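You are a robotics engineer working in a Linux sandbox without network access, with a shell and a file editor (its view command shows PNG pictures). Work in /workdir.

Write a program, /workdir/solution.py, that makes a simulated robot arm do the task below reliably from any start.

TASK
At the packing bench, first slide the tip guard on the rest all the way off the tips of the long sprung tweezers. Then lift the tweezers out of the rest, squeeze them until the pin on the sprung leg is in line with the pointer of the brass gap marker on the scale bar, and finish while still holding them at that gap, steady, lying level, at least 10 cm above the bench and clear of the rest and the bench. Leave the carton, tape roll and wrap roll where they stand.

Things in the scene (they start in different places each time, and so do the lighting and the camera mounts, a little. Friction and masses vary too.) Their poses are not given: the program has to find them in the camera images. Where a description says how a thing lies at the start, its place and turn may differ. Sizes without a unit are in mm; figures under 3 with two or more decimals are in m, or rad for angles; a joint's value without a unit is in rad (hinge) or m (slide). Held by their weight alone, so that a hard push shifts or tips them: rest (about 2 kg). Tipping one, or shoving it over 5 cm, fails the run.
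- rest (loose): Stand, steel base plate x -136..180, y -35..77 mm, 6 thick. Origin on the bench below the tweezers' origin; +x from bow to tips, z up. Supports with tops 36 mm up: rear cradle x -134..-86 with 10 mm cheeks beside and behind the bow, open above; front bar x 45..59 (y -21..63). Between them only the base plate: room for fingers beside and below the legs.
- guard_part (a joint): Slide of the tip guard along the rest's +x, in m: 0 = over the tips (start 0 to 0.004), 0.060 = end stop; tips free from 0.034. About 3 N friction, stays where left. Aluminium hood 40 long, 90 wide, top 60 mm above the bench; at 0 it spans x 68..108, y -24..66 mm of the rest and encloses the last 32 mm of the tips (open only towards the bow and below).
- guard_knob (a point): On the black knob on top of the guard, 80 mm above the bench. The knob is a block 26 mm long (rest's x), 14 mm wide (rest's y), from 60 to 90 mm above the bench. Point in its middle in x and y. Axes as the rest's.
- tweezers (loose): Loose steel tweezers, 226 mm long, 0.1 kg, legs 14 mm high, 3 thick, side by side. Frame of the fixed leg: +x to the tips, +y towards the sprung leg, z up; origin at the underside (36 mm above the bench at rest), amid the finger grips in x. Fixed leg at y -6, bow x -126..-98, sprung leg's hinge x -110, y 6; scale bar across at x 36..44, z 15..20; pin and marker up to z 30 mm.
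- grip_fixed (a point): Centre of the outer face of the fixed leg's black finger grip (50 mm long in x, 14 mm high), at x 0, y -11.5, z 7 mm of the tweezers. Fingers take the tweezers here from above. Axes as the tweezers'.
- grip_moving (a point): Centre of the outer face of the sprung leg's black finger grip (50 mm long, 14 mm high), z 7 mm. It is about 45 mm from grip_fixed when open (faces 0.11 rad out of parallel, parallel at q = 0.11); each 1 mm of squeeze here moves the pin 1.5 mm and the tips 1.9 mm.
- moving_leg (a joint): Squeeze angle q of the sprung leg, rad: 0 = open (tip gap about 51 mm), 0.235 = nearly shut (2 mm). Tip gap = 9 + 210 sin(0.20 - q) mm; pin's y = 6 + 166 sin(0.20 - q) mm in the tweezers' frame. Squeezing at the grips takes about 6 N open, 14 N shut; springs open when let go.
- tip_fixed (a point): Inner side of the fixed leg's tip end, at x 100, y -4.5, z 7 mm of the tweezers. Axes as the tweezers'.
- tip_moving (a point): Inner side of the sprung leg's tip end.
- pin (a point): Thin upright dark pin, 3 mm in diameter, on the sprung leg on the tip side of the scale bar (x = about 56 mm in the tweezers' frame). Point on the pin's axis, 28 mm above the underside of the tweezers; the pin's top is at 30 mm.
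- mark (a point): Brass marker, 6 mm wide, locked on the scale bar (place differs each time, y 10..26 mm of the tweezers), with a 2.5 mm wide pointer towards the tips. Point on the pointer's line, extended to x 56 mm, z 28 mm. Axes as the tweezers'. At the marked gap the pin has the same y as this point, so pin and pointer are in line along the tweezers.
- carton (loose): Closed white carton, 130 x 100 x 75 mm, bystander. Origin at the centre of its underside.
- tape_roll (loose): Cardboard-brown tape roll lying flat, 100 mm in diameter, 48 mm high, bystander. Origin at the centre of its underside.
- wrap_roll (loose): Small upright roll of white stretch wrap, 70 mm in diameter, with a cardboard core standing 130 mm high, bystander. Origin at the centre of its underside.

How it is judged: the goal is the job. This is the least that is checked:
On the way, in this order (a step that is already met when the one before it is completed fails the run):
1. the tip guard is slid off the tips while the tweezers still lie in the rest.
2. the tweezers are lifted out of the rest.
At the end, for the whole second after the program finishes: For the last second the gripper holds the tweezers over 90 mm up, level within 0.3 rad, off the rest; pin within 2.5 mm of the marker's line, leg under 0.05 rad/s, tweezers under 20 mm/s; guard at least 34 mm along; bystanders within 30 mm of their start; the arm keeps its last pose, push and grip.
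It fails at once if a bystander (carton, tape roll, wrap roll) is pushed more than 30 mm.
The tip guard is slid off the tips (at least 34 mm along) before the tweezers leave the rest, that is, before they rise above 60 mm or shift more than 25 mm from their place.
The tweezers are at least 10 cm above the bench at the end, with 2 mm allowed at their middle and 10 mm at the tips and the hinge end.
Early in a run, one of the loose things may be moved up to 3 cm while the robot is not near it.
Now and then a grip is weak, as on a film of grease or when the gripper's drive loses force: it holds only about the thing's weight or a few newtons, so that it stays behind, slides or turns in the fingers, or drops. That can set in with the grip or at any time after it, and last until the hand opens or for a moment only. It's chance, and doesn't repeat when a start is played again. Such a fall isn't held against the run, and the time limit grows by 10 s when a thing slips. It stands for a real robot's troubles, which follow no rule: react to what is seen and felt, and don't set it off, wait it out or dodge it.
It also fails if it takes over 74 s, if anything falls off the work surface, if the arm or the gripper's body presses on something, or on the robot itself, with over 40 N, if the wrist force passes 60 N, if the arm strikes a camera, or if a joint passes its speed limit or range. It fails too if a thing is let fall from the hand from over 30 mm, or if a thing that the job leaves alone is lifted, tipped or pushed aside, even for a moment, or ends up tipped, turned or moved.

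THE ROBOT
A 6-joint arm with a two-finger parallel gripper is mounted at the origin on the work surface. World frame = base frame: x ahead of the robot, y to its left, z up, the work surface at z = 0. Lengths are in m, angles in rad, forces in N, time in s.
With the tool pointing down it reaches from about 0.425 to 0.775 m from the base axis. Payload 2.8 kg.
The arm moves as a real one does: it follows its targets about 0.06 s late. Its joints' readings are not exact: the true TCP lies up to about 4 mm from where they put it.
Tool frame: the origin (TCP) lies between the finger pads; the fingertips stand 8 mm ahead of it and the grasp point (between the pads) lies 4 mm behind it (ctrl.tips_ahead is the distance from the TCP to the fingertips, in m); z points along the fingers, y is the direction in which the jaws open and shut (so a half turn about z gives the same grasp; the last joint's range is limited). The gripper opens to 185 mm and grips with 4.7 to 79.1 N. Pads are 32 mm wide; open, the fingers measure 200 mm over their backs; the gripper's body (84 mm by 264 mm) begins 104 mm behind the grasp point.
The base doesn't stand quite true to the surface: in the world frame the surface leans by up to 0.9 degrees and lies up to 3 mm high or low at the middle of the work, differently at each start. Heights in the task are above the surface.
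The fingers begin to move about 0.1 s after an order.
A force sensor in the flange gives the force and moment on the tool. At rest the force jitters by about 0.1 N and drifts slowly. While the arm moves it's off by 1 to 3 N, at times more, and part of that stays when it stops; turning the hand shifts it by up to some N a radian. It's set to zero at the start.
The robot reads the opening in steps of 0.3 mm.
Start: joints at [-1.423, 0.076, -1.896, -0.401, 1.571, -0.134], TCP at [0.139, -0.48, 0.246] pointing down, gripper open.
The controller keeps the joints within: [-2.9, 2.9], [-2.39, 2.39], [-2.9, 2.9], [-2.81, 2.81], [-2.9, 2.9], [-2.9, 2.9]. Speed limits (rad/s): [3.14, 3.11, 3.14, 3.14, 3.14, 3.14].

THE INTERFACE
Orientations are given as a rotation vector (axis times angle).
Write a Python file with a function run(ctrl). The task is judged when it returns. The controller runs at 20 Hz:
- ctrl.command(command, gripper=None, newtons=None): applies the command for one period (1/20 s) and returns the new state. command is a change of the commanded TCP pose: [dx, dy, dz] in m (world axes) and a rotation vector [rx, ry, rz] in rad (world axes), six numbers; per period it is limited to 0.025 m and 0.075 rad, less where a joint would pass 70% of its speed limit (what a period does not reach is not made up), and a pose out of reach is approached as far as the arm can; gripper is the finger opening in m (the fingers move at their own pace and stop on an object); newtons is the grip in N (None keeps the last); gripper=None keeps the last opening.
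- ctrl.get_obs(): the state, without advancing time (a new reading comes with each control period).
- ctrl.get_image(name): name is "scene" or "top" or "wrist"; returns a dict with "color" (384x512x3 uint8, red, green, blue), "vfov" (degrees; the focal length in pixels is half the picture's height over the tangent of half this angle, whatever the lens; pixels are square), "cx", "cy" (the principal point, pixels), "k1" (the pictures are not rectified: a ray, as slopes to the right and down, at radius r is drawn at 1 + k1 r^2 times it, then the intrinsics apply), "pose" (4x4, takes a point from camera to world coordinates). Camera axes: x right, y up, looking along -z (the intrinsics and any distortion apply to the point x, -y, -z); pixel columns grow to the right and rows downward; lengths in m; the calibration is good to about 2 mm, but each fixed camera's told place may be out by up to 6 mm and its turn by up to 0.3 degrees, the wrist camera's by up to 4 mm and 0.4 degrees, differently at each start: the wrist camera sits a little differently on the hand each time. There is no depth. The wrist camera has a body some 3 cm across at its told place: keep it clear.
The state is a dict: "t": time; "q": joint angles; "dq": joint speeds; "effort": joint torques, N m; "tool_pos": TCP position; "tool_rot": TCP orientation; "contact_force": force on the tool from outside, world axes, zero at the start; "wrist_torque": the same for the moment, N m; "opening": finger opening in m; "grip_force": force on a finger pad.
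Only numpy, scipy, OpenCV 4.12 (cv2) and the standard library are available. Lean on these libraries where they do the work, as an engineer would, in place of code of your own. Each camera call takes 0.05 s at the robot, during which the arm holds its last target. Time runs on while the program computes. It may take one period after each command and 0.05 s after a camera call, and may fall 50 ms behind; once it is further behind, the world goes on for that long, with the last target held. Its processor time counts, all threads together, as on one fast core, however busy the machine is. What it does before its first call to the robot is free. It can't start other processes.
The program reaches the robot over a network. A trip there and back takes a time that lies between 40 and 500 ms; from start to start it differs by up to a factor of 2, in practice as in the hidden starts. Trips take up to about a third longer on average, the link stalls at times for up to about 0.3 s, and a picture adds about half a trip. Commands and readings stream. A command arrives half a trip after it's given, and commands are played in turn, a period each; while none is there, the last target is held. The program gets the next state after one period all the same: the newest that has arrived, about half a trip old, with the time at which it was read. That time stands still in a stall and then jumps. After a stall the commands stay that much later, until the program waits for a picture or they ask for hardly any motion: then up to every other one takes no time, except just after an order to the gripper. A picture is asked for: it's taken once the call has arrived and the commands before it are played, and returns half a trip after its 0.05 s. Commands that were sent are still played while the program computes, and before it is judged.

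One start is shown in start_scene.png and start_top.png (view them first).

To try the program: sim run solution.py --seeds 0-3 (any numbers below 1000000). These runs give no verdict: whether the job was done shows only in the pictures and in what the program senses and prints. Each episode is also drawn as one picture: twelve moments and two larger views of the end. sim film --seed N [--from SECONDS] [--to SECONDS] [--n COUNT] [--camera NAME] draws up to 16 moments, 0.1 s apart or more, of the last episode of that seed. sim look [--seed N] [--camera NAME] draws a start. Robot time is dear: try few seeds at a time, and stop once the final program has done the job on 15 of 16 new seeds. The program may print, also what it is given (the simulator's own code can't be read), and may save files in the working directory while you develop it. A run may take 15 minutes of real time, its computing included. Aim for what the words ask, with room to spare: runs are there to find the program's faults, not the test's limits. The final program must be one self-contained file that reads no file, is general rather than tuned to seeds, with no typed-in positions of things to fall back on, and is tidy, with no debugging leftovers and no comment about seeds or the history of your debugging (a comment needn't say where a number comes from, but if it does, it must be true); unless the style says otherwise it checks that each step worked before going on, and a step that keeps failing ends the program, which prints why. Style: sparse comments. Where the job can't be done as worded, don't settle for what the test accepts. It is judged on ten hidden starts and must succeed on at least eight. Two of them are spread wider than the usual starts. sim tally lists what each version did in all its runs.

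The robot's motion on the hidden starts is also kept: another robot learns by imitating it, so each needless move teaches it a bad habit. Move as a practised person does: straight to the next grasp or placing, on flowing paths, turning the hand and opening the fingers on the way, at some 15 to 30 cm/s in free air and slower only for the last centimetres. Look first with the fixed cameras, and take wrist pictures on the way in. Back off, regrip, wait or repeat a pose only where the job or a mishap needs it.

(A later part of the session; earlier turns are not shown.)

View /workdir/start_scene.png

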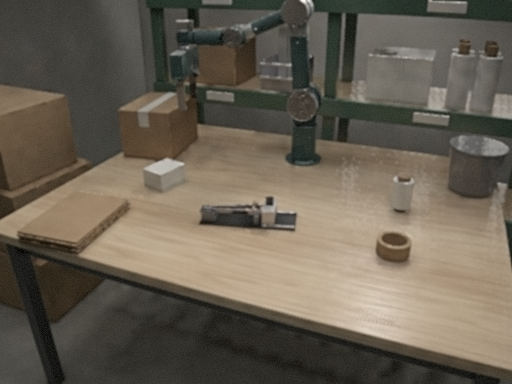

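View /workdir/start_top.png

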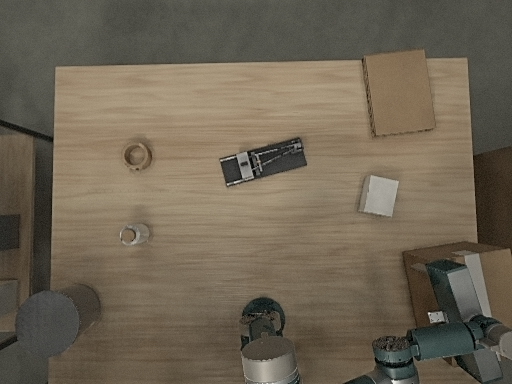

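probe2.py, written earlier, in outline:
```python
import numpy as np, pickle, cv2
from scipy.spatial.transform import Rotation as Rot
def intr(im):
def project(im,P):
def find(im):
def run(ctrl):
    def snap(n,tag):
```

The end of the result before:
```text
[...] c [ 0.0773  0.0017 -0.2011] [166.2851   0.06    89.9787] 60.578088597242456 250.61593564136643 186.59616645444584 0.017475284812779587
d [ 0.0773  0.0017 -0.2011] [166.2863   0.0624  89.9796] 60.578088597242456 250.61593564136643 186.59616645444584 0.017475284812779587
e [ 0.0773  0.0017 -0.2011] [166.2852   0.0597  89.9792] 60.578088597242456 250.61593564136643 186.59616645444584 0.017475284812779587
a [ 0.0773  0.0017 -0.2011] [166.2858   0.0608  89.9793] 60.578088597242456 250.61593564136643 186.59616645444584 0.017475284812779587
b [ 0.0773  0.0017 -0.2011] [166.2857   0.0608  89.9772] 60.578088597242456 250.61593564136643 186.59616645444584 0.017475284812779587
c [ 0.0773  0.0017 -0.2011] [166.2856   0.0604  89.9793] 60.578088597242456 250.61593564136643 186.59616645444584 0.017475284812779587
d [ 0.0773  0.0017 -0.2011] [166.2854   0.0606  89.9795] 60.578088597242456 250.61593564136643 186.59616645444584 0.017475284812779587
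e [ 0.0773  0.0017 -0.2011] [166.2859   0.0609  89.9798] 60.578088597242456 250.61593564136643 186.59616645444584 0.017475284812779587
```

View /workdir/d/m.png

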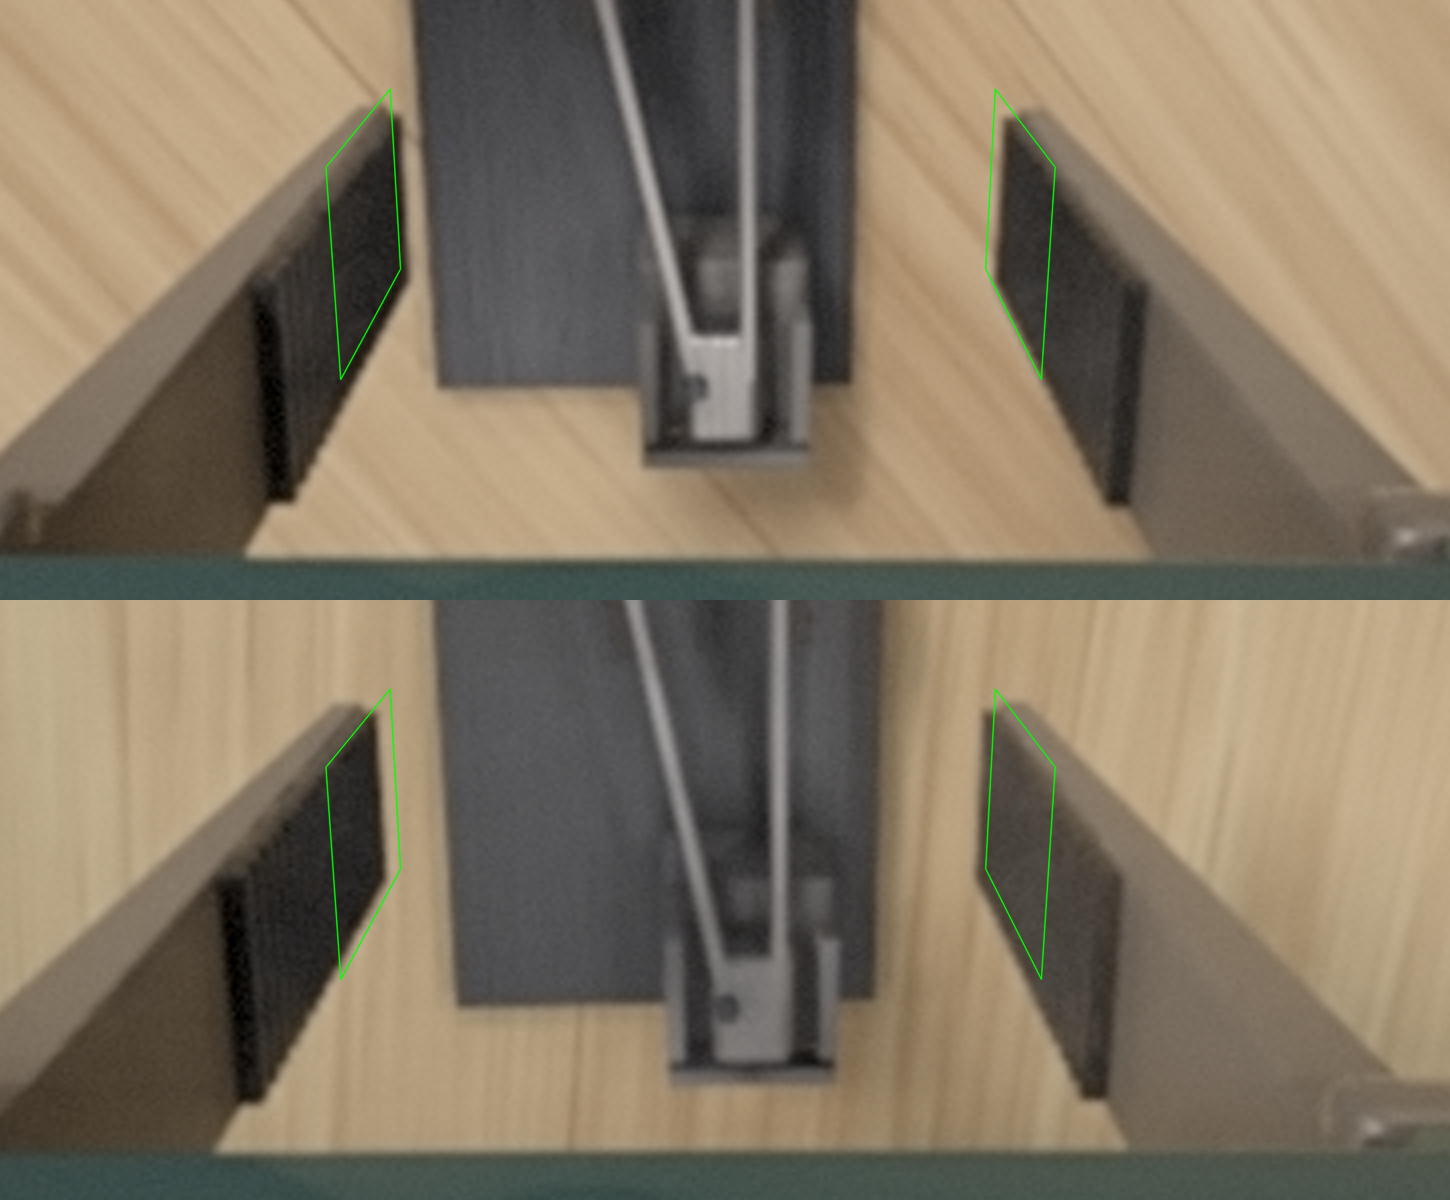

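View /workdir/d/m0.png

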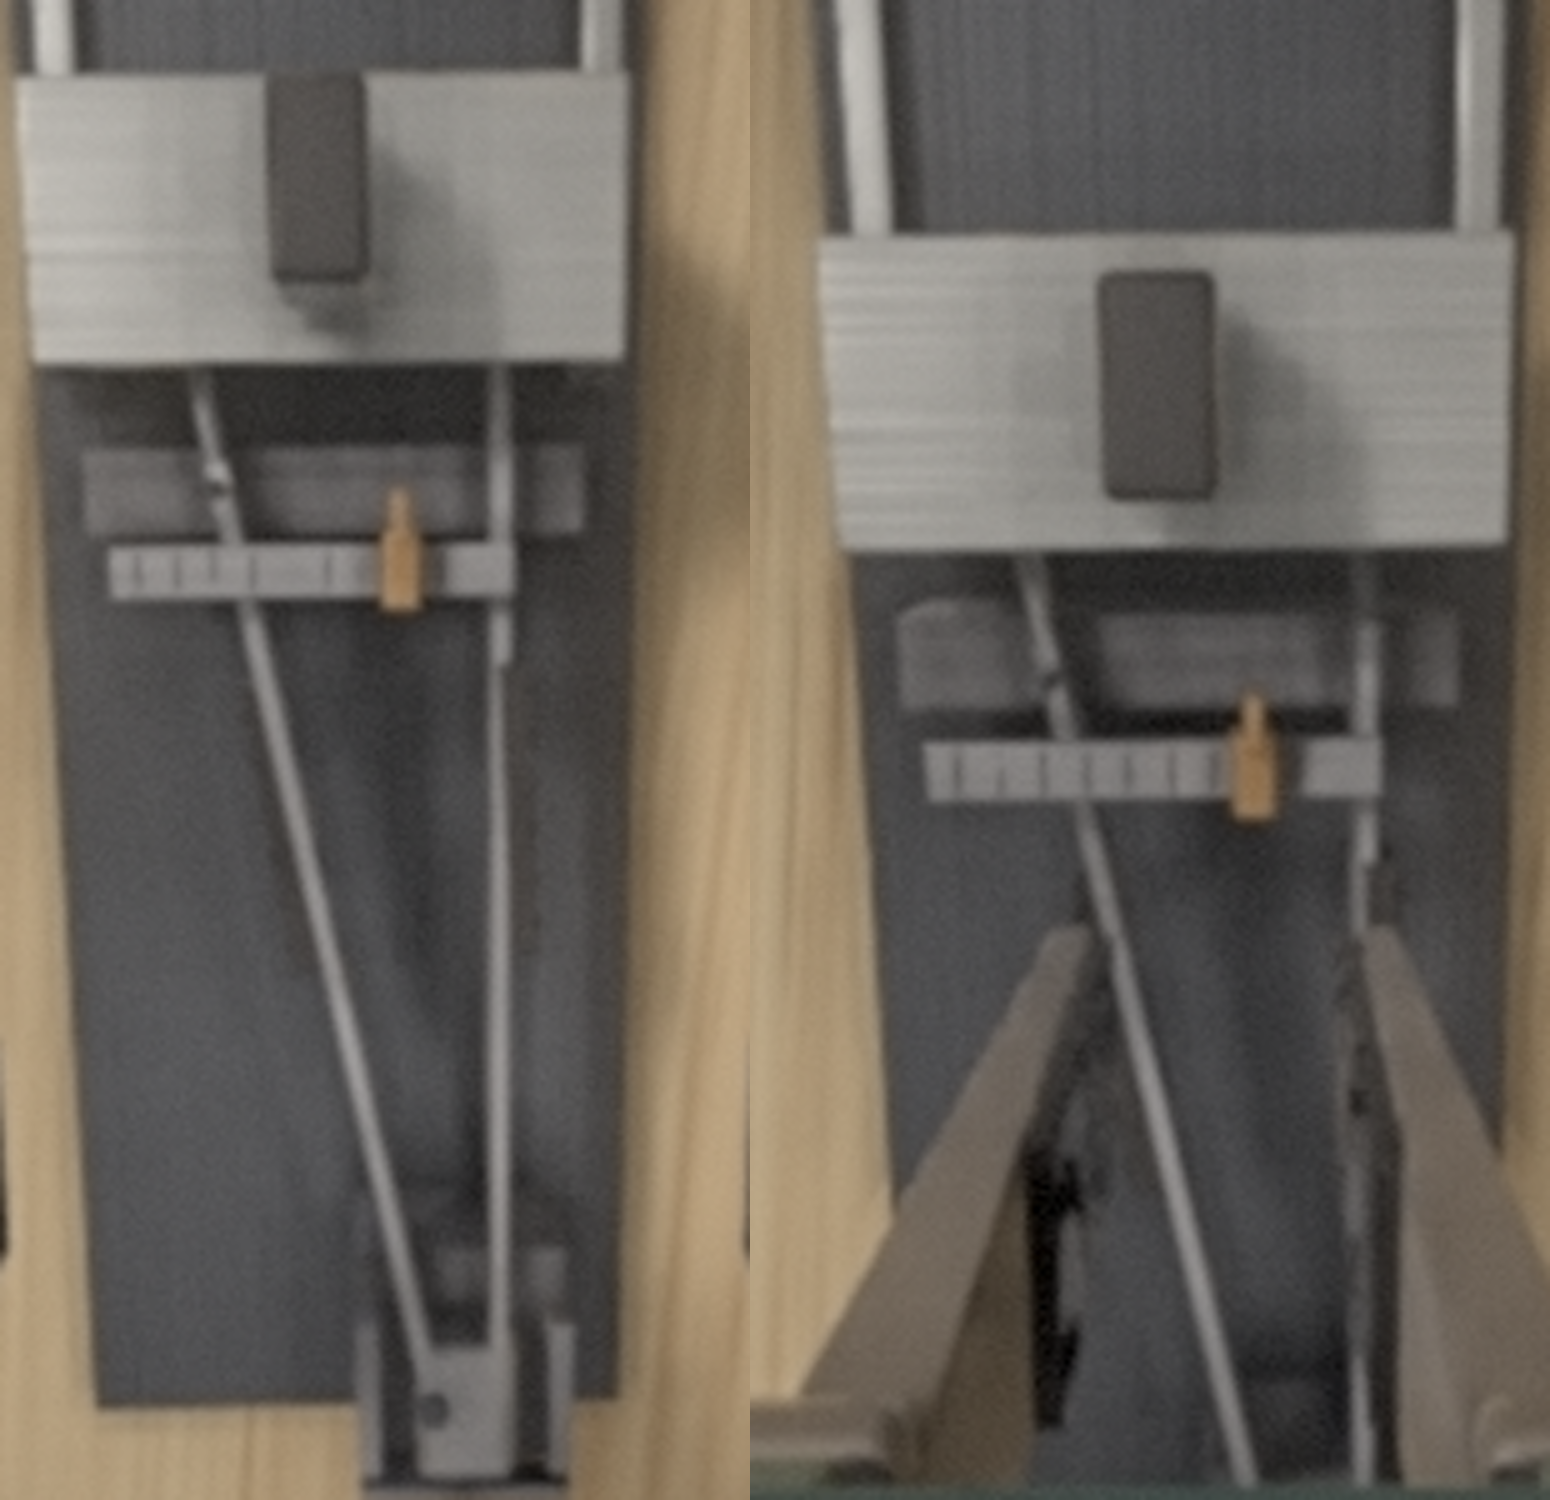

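```bash
cd /workdir; cat > a2.py <<'E'
import cv2,numpy as np,pickle,glob
from scipy.spatial.transform import Rotation as Rot
from scipy.optimize import least_squares
from probe2 import project
np.set_printoptions(precision=2,suppress=True,linewidth=150)
# pad corners picked from the 4x crops
pix={0:[[(402,118),(408,280),(294,501)],[(1004,118),(995,282),(1108,504)]],1:[[(377,713-600),(385,878-600),(263,1103-600)],[(983,712-600),(978,877-600),(1085,1099-600)]]}
for k,f in enumerate(sorted(glob.glob('d/p2_*'))):
    D,org,a=pickle.load(open(f,'rb')); tag,im,o=D[4]
    T=np.eye(4);T[:3,:3]=Rot.from_rotvec(o['tool_rot']).as_matrix();T[:3,3]=o['tool_pos']
    H=np.linalg.inv(T)@im['pose']
    uv=(np.array(pix[k]).reshape(-1,2)+[300,720])/4-.5
    def r(x):
        v=dict(im);h=H.copy();h[:3,3]+=x[:3]/1e3;v['pose']=h
        P=[[xx,s*o['opening']/2,z] for s in(-1,1) for xx,z in((x[3]/1e3,.008),(-x[3]/1e3,.008),(-x[3]/1e3,x[4]/1e3))]
        return (project(v,np.array(P))-uv).ravel()
    s=least_squares(r,[0,0,0,16,-50]);print(s.x,s.fun)
    c=D[5][1]['color']; print([c[y,x] for y,x in((50,100),(60,240),(100,220),(172,250),(174,215),(250,200))])
E
python3 a2.py
```

```text
[  3.38  -1.59   0.74  14.54 -56.37] [-0.53  0.01  0.26  0.18  0.21  0.45 -0.01  0.01 -0.04 -0.34  0.04 -0.37]
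[array([174, 149, 118], dtype=uint8), array([60, 59, 60], dtype=uint8), array([66, 63, 60], dtype=uint8), array([118, 114, 112], dtype=uint8), array([67, 64, 63], dtype=uint8), array([116, 106,  95], dtype=uint8)]
[  2.08   1.85   2.11  14.62 -56.47] [-0.09 -0.11  0.4  -0.11 -0.22 -0.45  0.59  0.14 -0.32  0.11 -0.2   0.43]
[array([165, 146, 116], dtype=uint8), array([82, 82, 83], dtype=uint8), array([96, 93, 89], dtype=uint8), array([142, 111,  77], dtype=uint8), array([124, 122, 120], dtype=uint8), array([109, 100,  91], dtype=uint8)]
```

```bash
cd /workdir; cat > vis.py <<'E'
import cv2
import numpy as np
from scipy.optimize import least_squares
from scipy.spatial.transform import Rotation

MM = 0.001


def frame(pos=(0, 0, 0), rotvec=(0, 0, 0)):
    T = np.eye(4)
    T[:3, :3] = cv2.Rodrigues(np.array(rotvec, float))[0]
    T[:3, 3] = pos
    return T


def apply(T, points):
    return np.asarray(points) @ T[:3, :3].T + T[:3, 3]


def yaw_of(T):
    return np.arctan2(T[1, 0], T[0, 0])


def edge(a, b, count):
    """Short pieces along an edge a-b (mm) whose left side, seen from above, is the bright one."""
    a, b = np.array(a) * MM, np.array(b) * MM
    points = a + np.outer((np.arange(count) + 0.5) / count, b - a)
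    return np.stack([points, points + (b - a) * MM / np.linalg.norm(b - a)], 1)


def leg_edges(x0, x1, y, count):
    return np.vstack([edge((x0, y - 1.5, 14), (x1, y - 1.5, 14), count),
                      edge((x1, y + 1.5, 14), (x0, y + 1.5, 14), count)])


PLATE = np.vstack([edge((40, -35, 6), (-90, -35, 6), 20), edge((-130, 77, 6), (40, 77, 6), 20),
                   edge((-136, 30, 6), (-136, 72, 6), 10), edge((180, 58, 6), (180, -16, 6), 10)])
GUARD = np.vstack([edge((68, 62, 60), (68, -20, 60), 14), edge((108, -14, 60), (108, 56, 60), 14),
                   edge((98, 14, 90), (78, 14, 90), 8), edge((78, 28, 90), (98, 28, 90), 8)])
FIXED_LEG = np.vstack([leg_edges(-90, 30, -6, 20), leg_edges(48, 98, -6, 12),
                       edge((36, 54, 20), (36, -4, 20), 14), edge((44, -4, 20), (44, 54, 20), 14),
                       edge((43, 56, 20), (37, 56, 20), 4), edge((37, -7.5, 20), (43, -7.5, 20), 4),
                       edge((-126, 6, 14), (-126, -6, 14), 4), edge((100, -6.5, 14), (100, -5.5, 14), 3)])
SPRUNG_LEG = np.vstack([leg_edges(30, 140, 0, 18), leg_edges(172, 208, 0, 12),
                        edge((210, -0.5, 14), (210, 0.5, 14), 3)])


def rest_edges(slide):
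    return np.vstack([PLATE, GUARD + [slide, 0, 0]])


def tweezer_edges(q):
    return np.vstack([FIXED_LEG, apply(frame((-0.110, 0.006, 0), (0, 0, 0.2 - q)), SPRUNG_LEG)])


def pad_edges(opening):
    y = opening / 2 / MM
    return np.vstack([edge((12, -y, 8), (-12, -y, 8), 8)[:, ::1], edge((-14.6, -y, 4), (-14.6, -y, -48), 12),
                      edge((-12, y, 8), (12, y, 8), 8), edge((-14.6, y, -48), (-14.6, y, 4), 12)])


class View:
    def __init__(self, image, state=None, mount=(0, 0, 0)):
        self.color = image["color"].astype(np.float32)
        self.focal = self.color.shape[0] / 2 / np.tan(np.radians(image["vfov"]) / 2)
        self.centre = np.array([image["cx"], image["cy"]])
        self.k1 = image["k1"]
        self.pose = np.array(image["pose"])
        self.grey = cv2.GaussianBlur(self.color.mean(2), (0, 0), 0.7)
        red, _, blue = cv2.split(cv2.GaussianBlur(self.color, (0, 0), 0.7))
        self.warmth = (red - blue) / (red + 20)
        self.steel = blue - np.maximum(red - 1.12 * blue, 0)
        self.free = np.ones(self.grey.shape, np.float32)
        if state is not None:
            self.hand = frame(state["tool_pos"], state["tool_rot"])
            self.opening = state["opening"]
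            self.pose[:3, 3] += self.hand[:3, :3] @ mount

    def mask_hand(self):
        half = self.opening / 2 / MM
        parts = [[(x, y, -108) for x in (46, -42) for y in (-132, 132)] + [(46, y, -125) for y in (-132, 132)]]
        for side in (-1, 1):
            parts.append([(x, side * (half + y), z) for x in (-17, 17)
                          for y, z in ((-1, 9), (9, 9), (-1, -108), (24, -108))])
        for part in parts:
            pixels = self.project(apply(self.hand, np.array(part) * MM))
            cv2.fillConvexPoly(self.free, cv2.convexHull(np.int32(np.round(pixels))), 0)

    def project(self, points):
        local = (points - self.pose[:3, 3]) @ self.pose[:3, :3]
        ray = local[..., :2] * [-1, 1] / local[..., 2:]
        return self.centre + self.focal * ray * (1 + self.k1 * (ray ** 2).sum(-1, keepdims=True))

    def sample(self, channel, pixels, border=0):
        return cv2.remap(channel, pixels.astype(np.float32), None, cv2.INTER_LINEAR, borderValue=border)

    def profiles(self, channel, edges, reach):
        ends = self.project(edges)
        along = ends[:, 1] - ends[:, 0]
        normal = along[:, ::-1] * [1, -1] / np.linalg.norm(along, axis=1, keepdims=True)
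        steps = np.arange(-reach - 1, reach + 1.1, 0.5)
        pixels = ends[:, :1] + normal[:, None] * steps[:, None]
        values = self.sample(channel, pixels)
        rise = (values[:, 4:] - values[:, :-4]) / (values[:, 4:] + values[:, :-4] + 20).clip(20)
        free = self.sample(self.free, pixels)
        rise *= np.minimum(free[:, 4:], free[:, :-4]) > 0.99
        return ends[:, 0], normal, rise, free[:, len(steps) // 2] > 0.99

    def score(self, channel, edges):
        return self.profiles(channel, edges, 1)[2].max(1).clip(0, 0.2).mean()

    def fit(self, channel, model, start, spread, reaches):
        x = start = np.array(start, float)
        spread = np.array(spread)
        for reach in reaches:
            at, normal, rise, seen = self.profiles(channel, model(x), reach)
            offsets = np.linspace(-reach, reach, rise.shape[1])
            best = (rise * (1 - 0.4 * (offsets / reach) ** 2)).argmax(1).clip(1, len(offsets) - 2)
            a, b, c = (rise[np.arange(len(rise)), best + k] for k in (-1, 0, 1))
            shift = offsets[best] + (0.25 * (c - a) / (2 * b - a - c).clip(1e-3)).clip(-0.5, 0.5)
            found = b > 0.035
            weight = found * np.minimum(b / 0.12, 1)
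            target = at + normal * shift[:, None]

            def misses(p):
                return ((self.project(model(p)[:, 0]) - target) * normal).sum(1)

            def residuals(p):
                miss, scale = misses(p), 0.2 * reach
                return np.r_[weight * np.sign(miss) * scale * np.sqrt(np.log1p((miss / scale) ** 2)), (p - start) / spread]

            x = least_squares(residuals, x, x_scale=spread, max_nfev=8, ftol=1e-3).x
        self.dbg = (at, target, found, misses(x))
        return x, np.sum(found & (abs(misses(x)) < 1)) / max(seen.sum(), len(seen) / 2)
E
cat > a3.py <<'E'
import pickle,glob,time
from vis import *
np.set_printoptions(precision=2,suppress=True,linewidth=150)
def draw(v,Es):
    c=cv2.resize((v.color[...,::-1]*(0.7+0.3*v.free[...,None])).astype(np.uint8),None,fx=4,fy=4,interpolation=cv2.INTER_CUBIC)
    for E in Es:
        for p in v.project(E[:,0]): cv2.circle(c,tuple(np.int32((p+.5)*4)),2,(0,255,0),-1)
    return c
if __name__=='__main__':
  out=[]
  for k,f in enumerate(sorted(glob.glob('d/p2_*'))):
    D,org,a=pickle.load(open(f,'rb'))
    v=View(*D[4][1:])
    m,ql=v.fit(v.grey,lambda p:apply(v.hand,pad_edges(v.opening)-p),[0,0,0],[.004]*3,(10,5,2));print('mount',m*1e3,ql)
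    T0=frame(org,(0,0,a))
    for tag,im,o in D[1:6]:
        t=time.process_time()
        v=View(im,o,m);v.mask_hand()
        x,ql=v.fit(v.grey,lambda p:apply(T0@frame(p[:3],p[3:6]),rest_edges(p[6])),[0]*7,[.02,.02,.004,.005,.005,.05,.005],(10,5,2))
        T=T0@frame(x[:3],x[3:6]);T1=T@frame((0,0,.036))
        y,q2=v.fit(v.steel,lambda p:apply(T1@frame(p[:3],p[3:6]),tweezer_edges(p[6])),[0]*7,[.01,.01,.01,.05,.05,.05,.02],(6,3,2))
        print(tag,x*1e3,round(ql,2),y*1e3,round(q2,2),time.process_time()-t)
        ms=v.dbg[3];fd=v.dbg[2]
        i=0;s=''
        for n in (20,20,12,12,14,14,4,4,4,3,18,18,12,12,3):
            s+=' %5.2f'%np.median(ms[i:i+n][fd[i:i+n]]) if fd[i:i+n].any() else '   -  ';i+=n
        print('    ',s)
        if tag in 'ae': out.append(draw(v,[apply(T,rest_edges(x[6])),apply(T1@frame(y[:3],y[3:6]),tweezer_edges(y[6]))])[:1400,600:1400])
  cv2.imwrite('d/m.png',np.hstack(out[1:]))
E
OMP_NUM_THREADS=1 python3 a3.py
```

View /workdir/d/m.png

```text
mount [ 2.78 -1.43  1.88] 1.0
a [-2.09  5.98 -7.97  0.   -0.16 10.2   1.78] 0.79 [  2.03   0.7   10.14   9.79 -12.28   2.07  -0.43] 0.46 0.07229606099999997
       0.30  0.98  0.15  1.29  1.29  0.32  0.09  0.64   -     -    1.55  0.09  1.70  0.62   -  
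b [-4.16  4.98  3.02 -0.15  0.02 15.62  4.25] 0.76 [ 5.31  2.05 -0.43 14.71  8.96 -8.64  3.64] 0.37 0.07089308400000005
      -1.00  1.14  0.10  1.38  1.71  0.12 -0.10  0.20   -     -    0.53  0.56  0.05 -1.12   -  
c [-1.35  7.38 -0.61  1.19 -0.45  5.88 -0.01] 0.73 [ 1.1   0.28 -0.34 12.24 -0.75  1.1   2.45] 0.48 0.06644955600000002
      -0.07  0.50  0.10  1.03  2.00  0.12 -0.05  0.78   -     -    1.00  0.30  1.28  0.87   -  
d [-1.38  6.83 -8.28  0.13 -0.36 14.07 -0.14] 0.79 [ -0.72   0.76   7.19  16.9  -22.15  -6.02   7.6 ] 0.5 0.07824091300000002
       0.44  0.24  0.21  1.88  0.13  1.63  0.03  0.76   -     -    0.89  0.53  0.28  1.76 -2.00
e [-1.22  5.39 -0.21 -2.23 -1.01 15.66  0.01] 0.69 [ 1.13  2.45 -0.97 22.06 -1.04 -9.14  0.95] 0.41 0.07804708799999993
      -0.58  0.51  0.25  0.84  2.04  0.28 -0.06  1.02   -     -    0.95  0.14  1.81  0.07   -  
mount [1.69 1.96 2.77] 1.0
a [-8.14 -3.43 -3.26  1.05  0.06  4.85  3.42] 0.93 [ 1.72  0.36  3.18 12.26 -1.43  6.47  0.46] 0.63 0.05693149200000003
       0.32  1.02  0.56  0.46  0.34  0.40 -0.04  0.45   -     -    0.89  0.16  1.36  0.19   -  
b [-7.7  -4.02 -3.39  1.01  0.65  9.31  3.55] 0.93 [ 1.84  0.81  3.37 11.77  9.81  0.    3.72] 0.55 0.05018673900000015
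        -    0.72  0.46  0.16  0.55  0.45 -0.04  0.28   -     -    0.22  0.43  0.12  0.18   -  
c [-4.03 -3.24 -3.    0.83 -0.03  8.72 -0.29] 0.75 [-2.49  0.75  0.98 24.11  4.27 -3.12  3.89] 0.64 0.06260767600000006
      -0.32  0.15  0.98  0.53  0.50  0.77 -0.25  0.51   -     -    0.47  0.33  0.99  0.35   -  
d [-4.06 -2.58 -4.75  1.88 -1.01  6.02 -0.26] 0.87 [-2.77  0.34  1.86 13.39 -8.13  4.81  5.51] 0.7 0.061078859999999846
       0.75  0.32  0.80  0.36  0.23  0.36 -0.08  1.28   -     -    0.44  0.35  0.38  0.58   -  
e [-3.87 -2.89 -3.76  0.95 -0.5   6.81 -0.27] 0.82 [-2.4  -0.25  2.43 10.14  7.5   5.07  2.78] 0.48 0.06763917899999994
      -0.97  1.18  0.13  0.35  0.36  1.00 -0.09  0.09   -     -   -0.05  0.12  0.95  0.04   -
```

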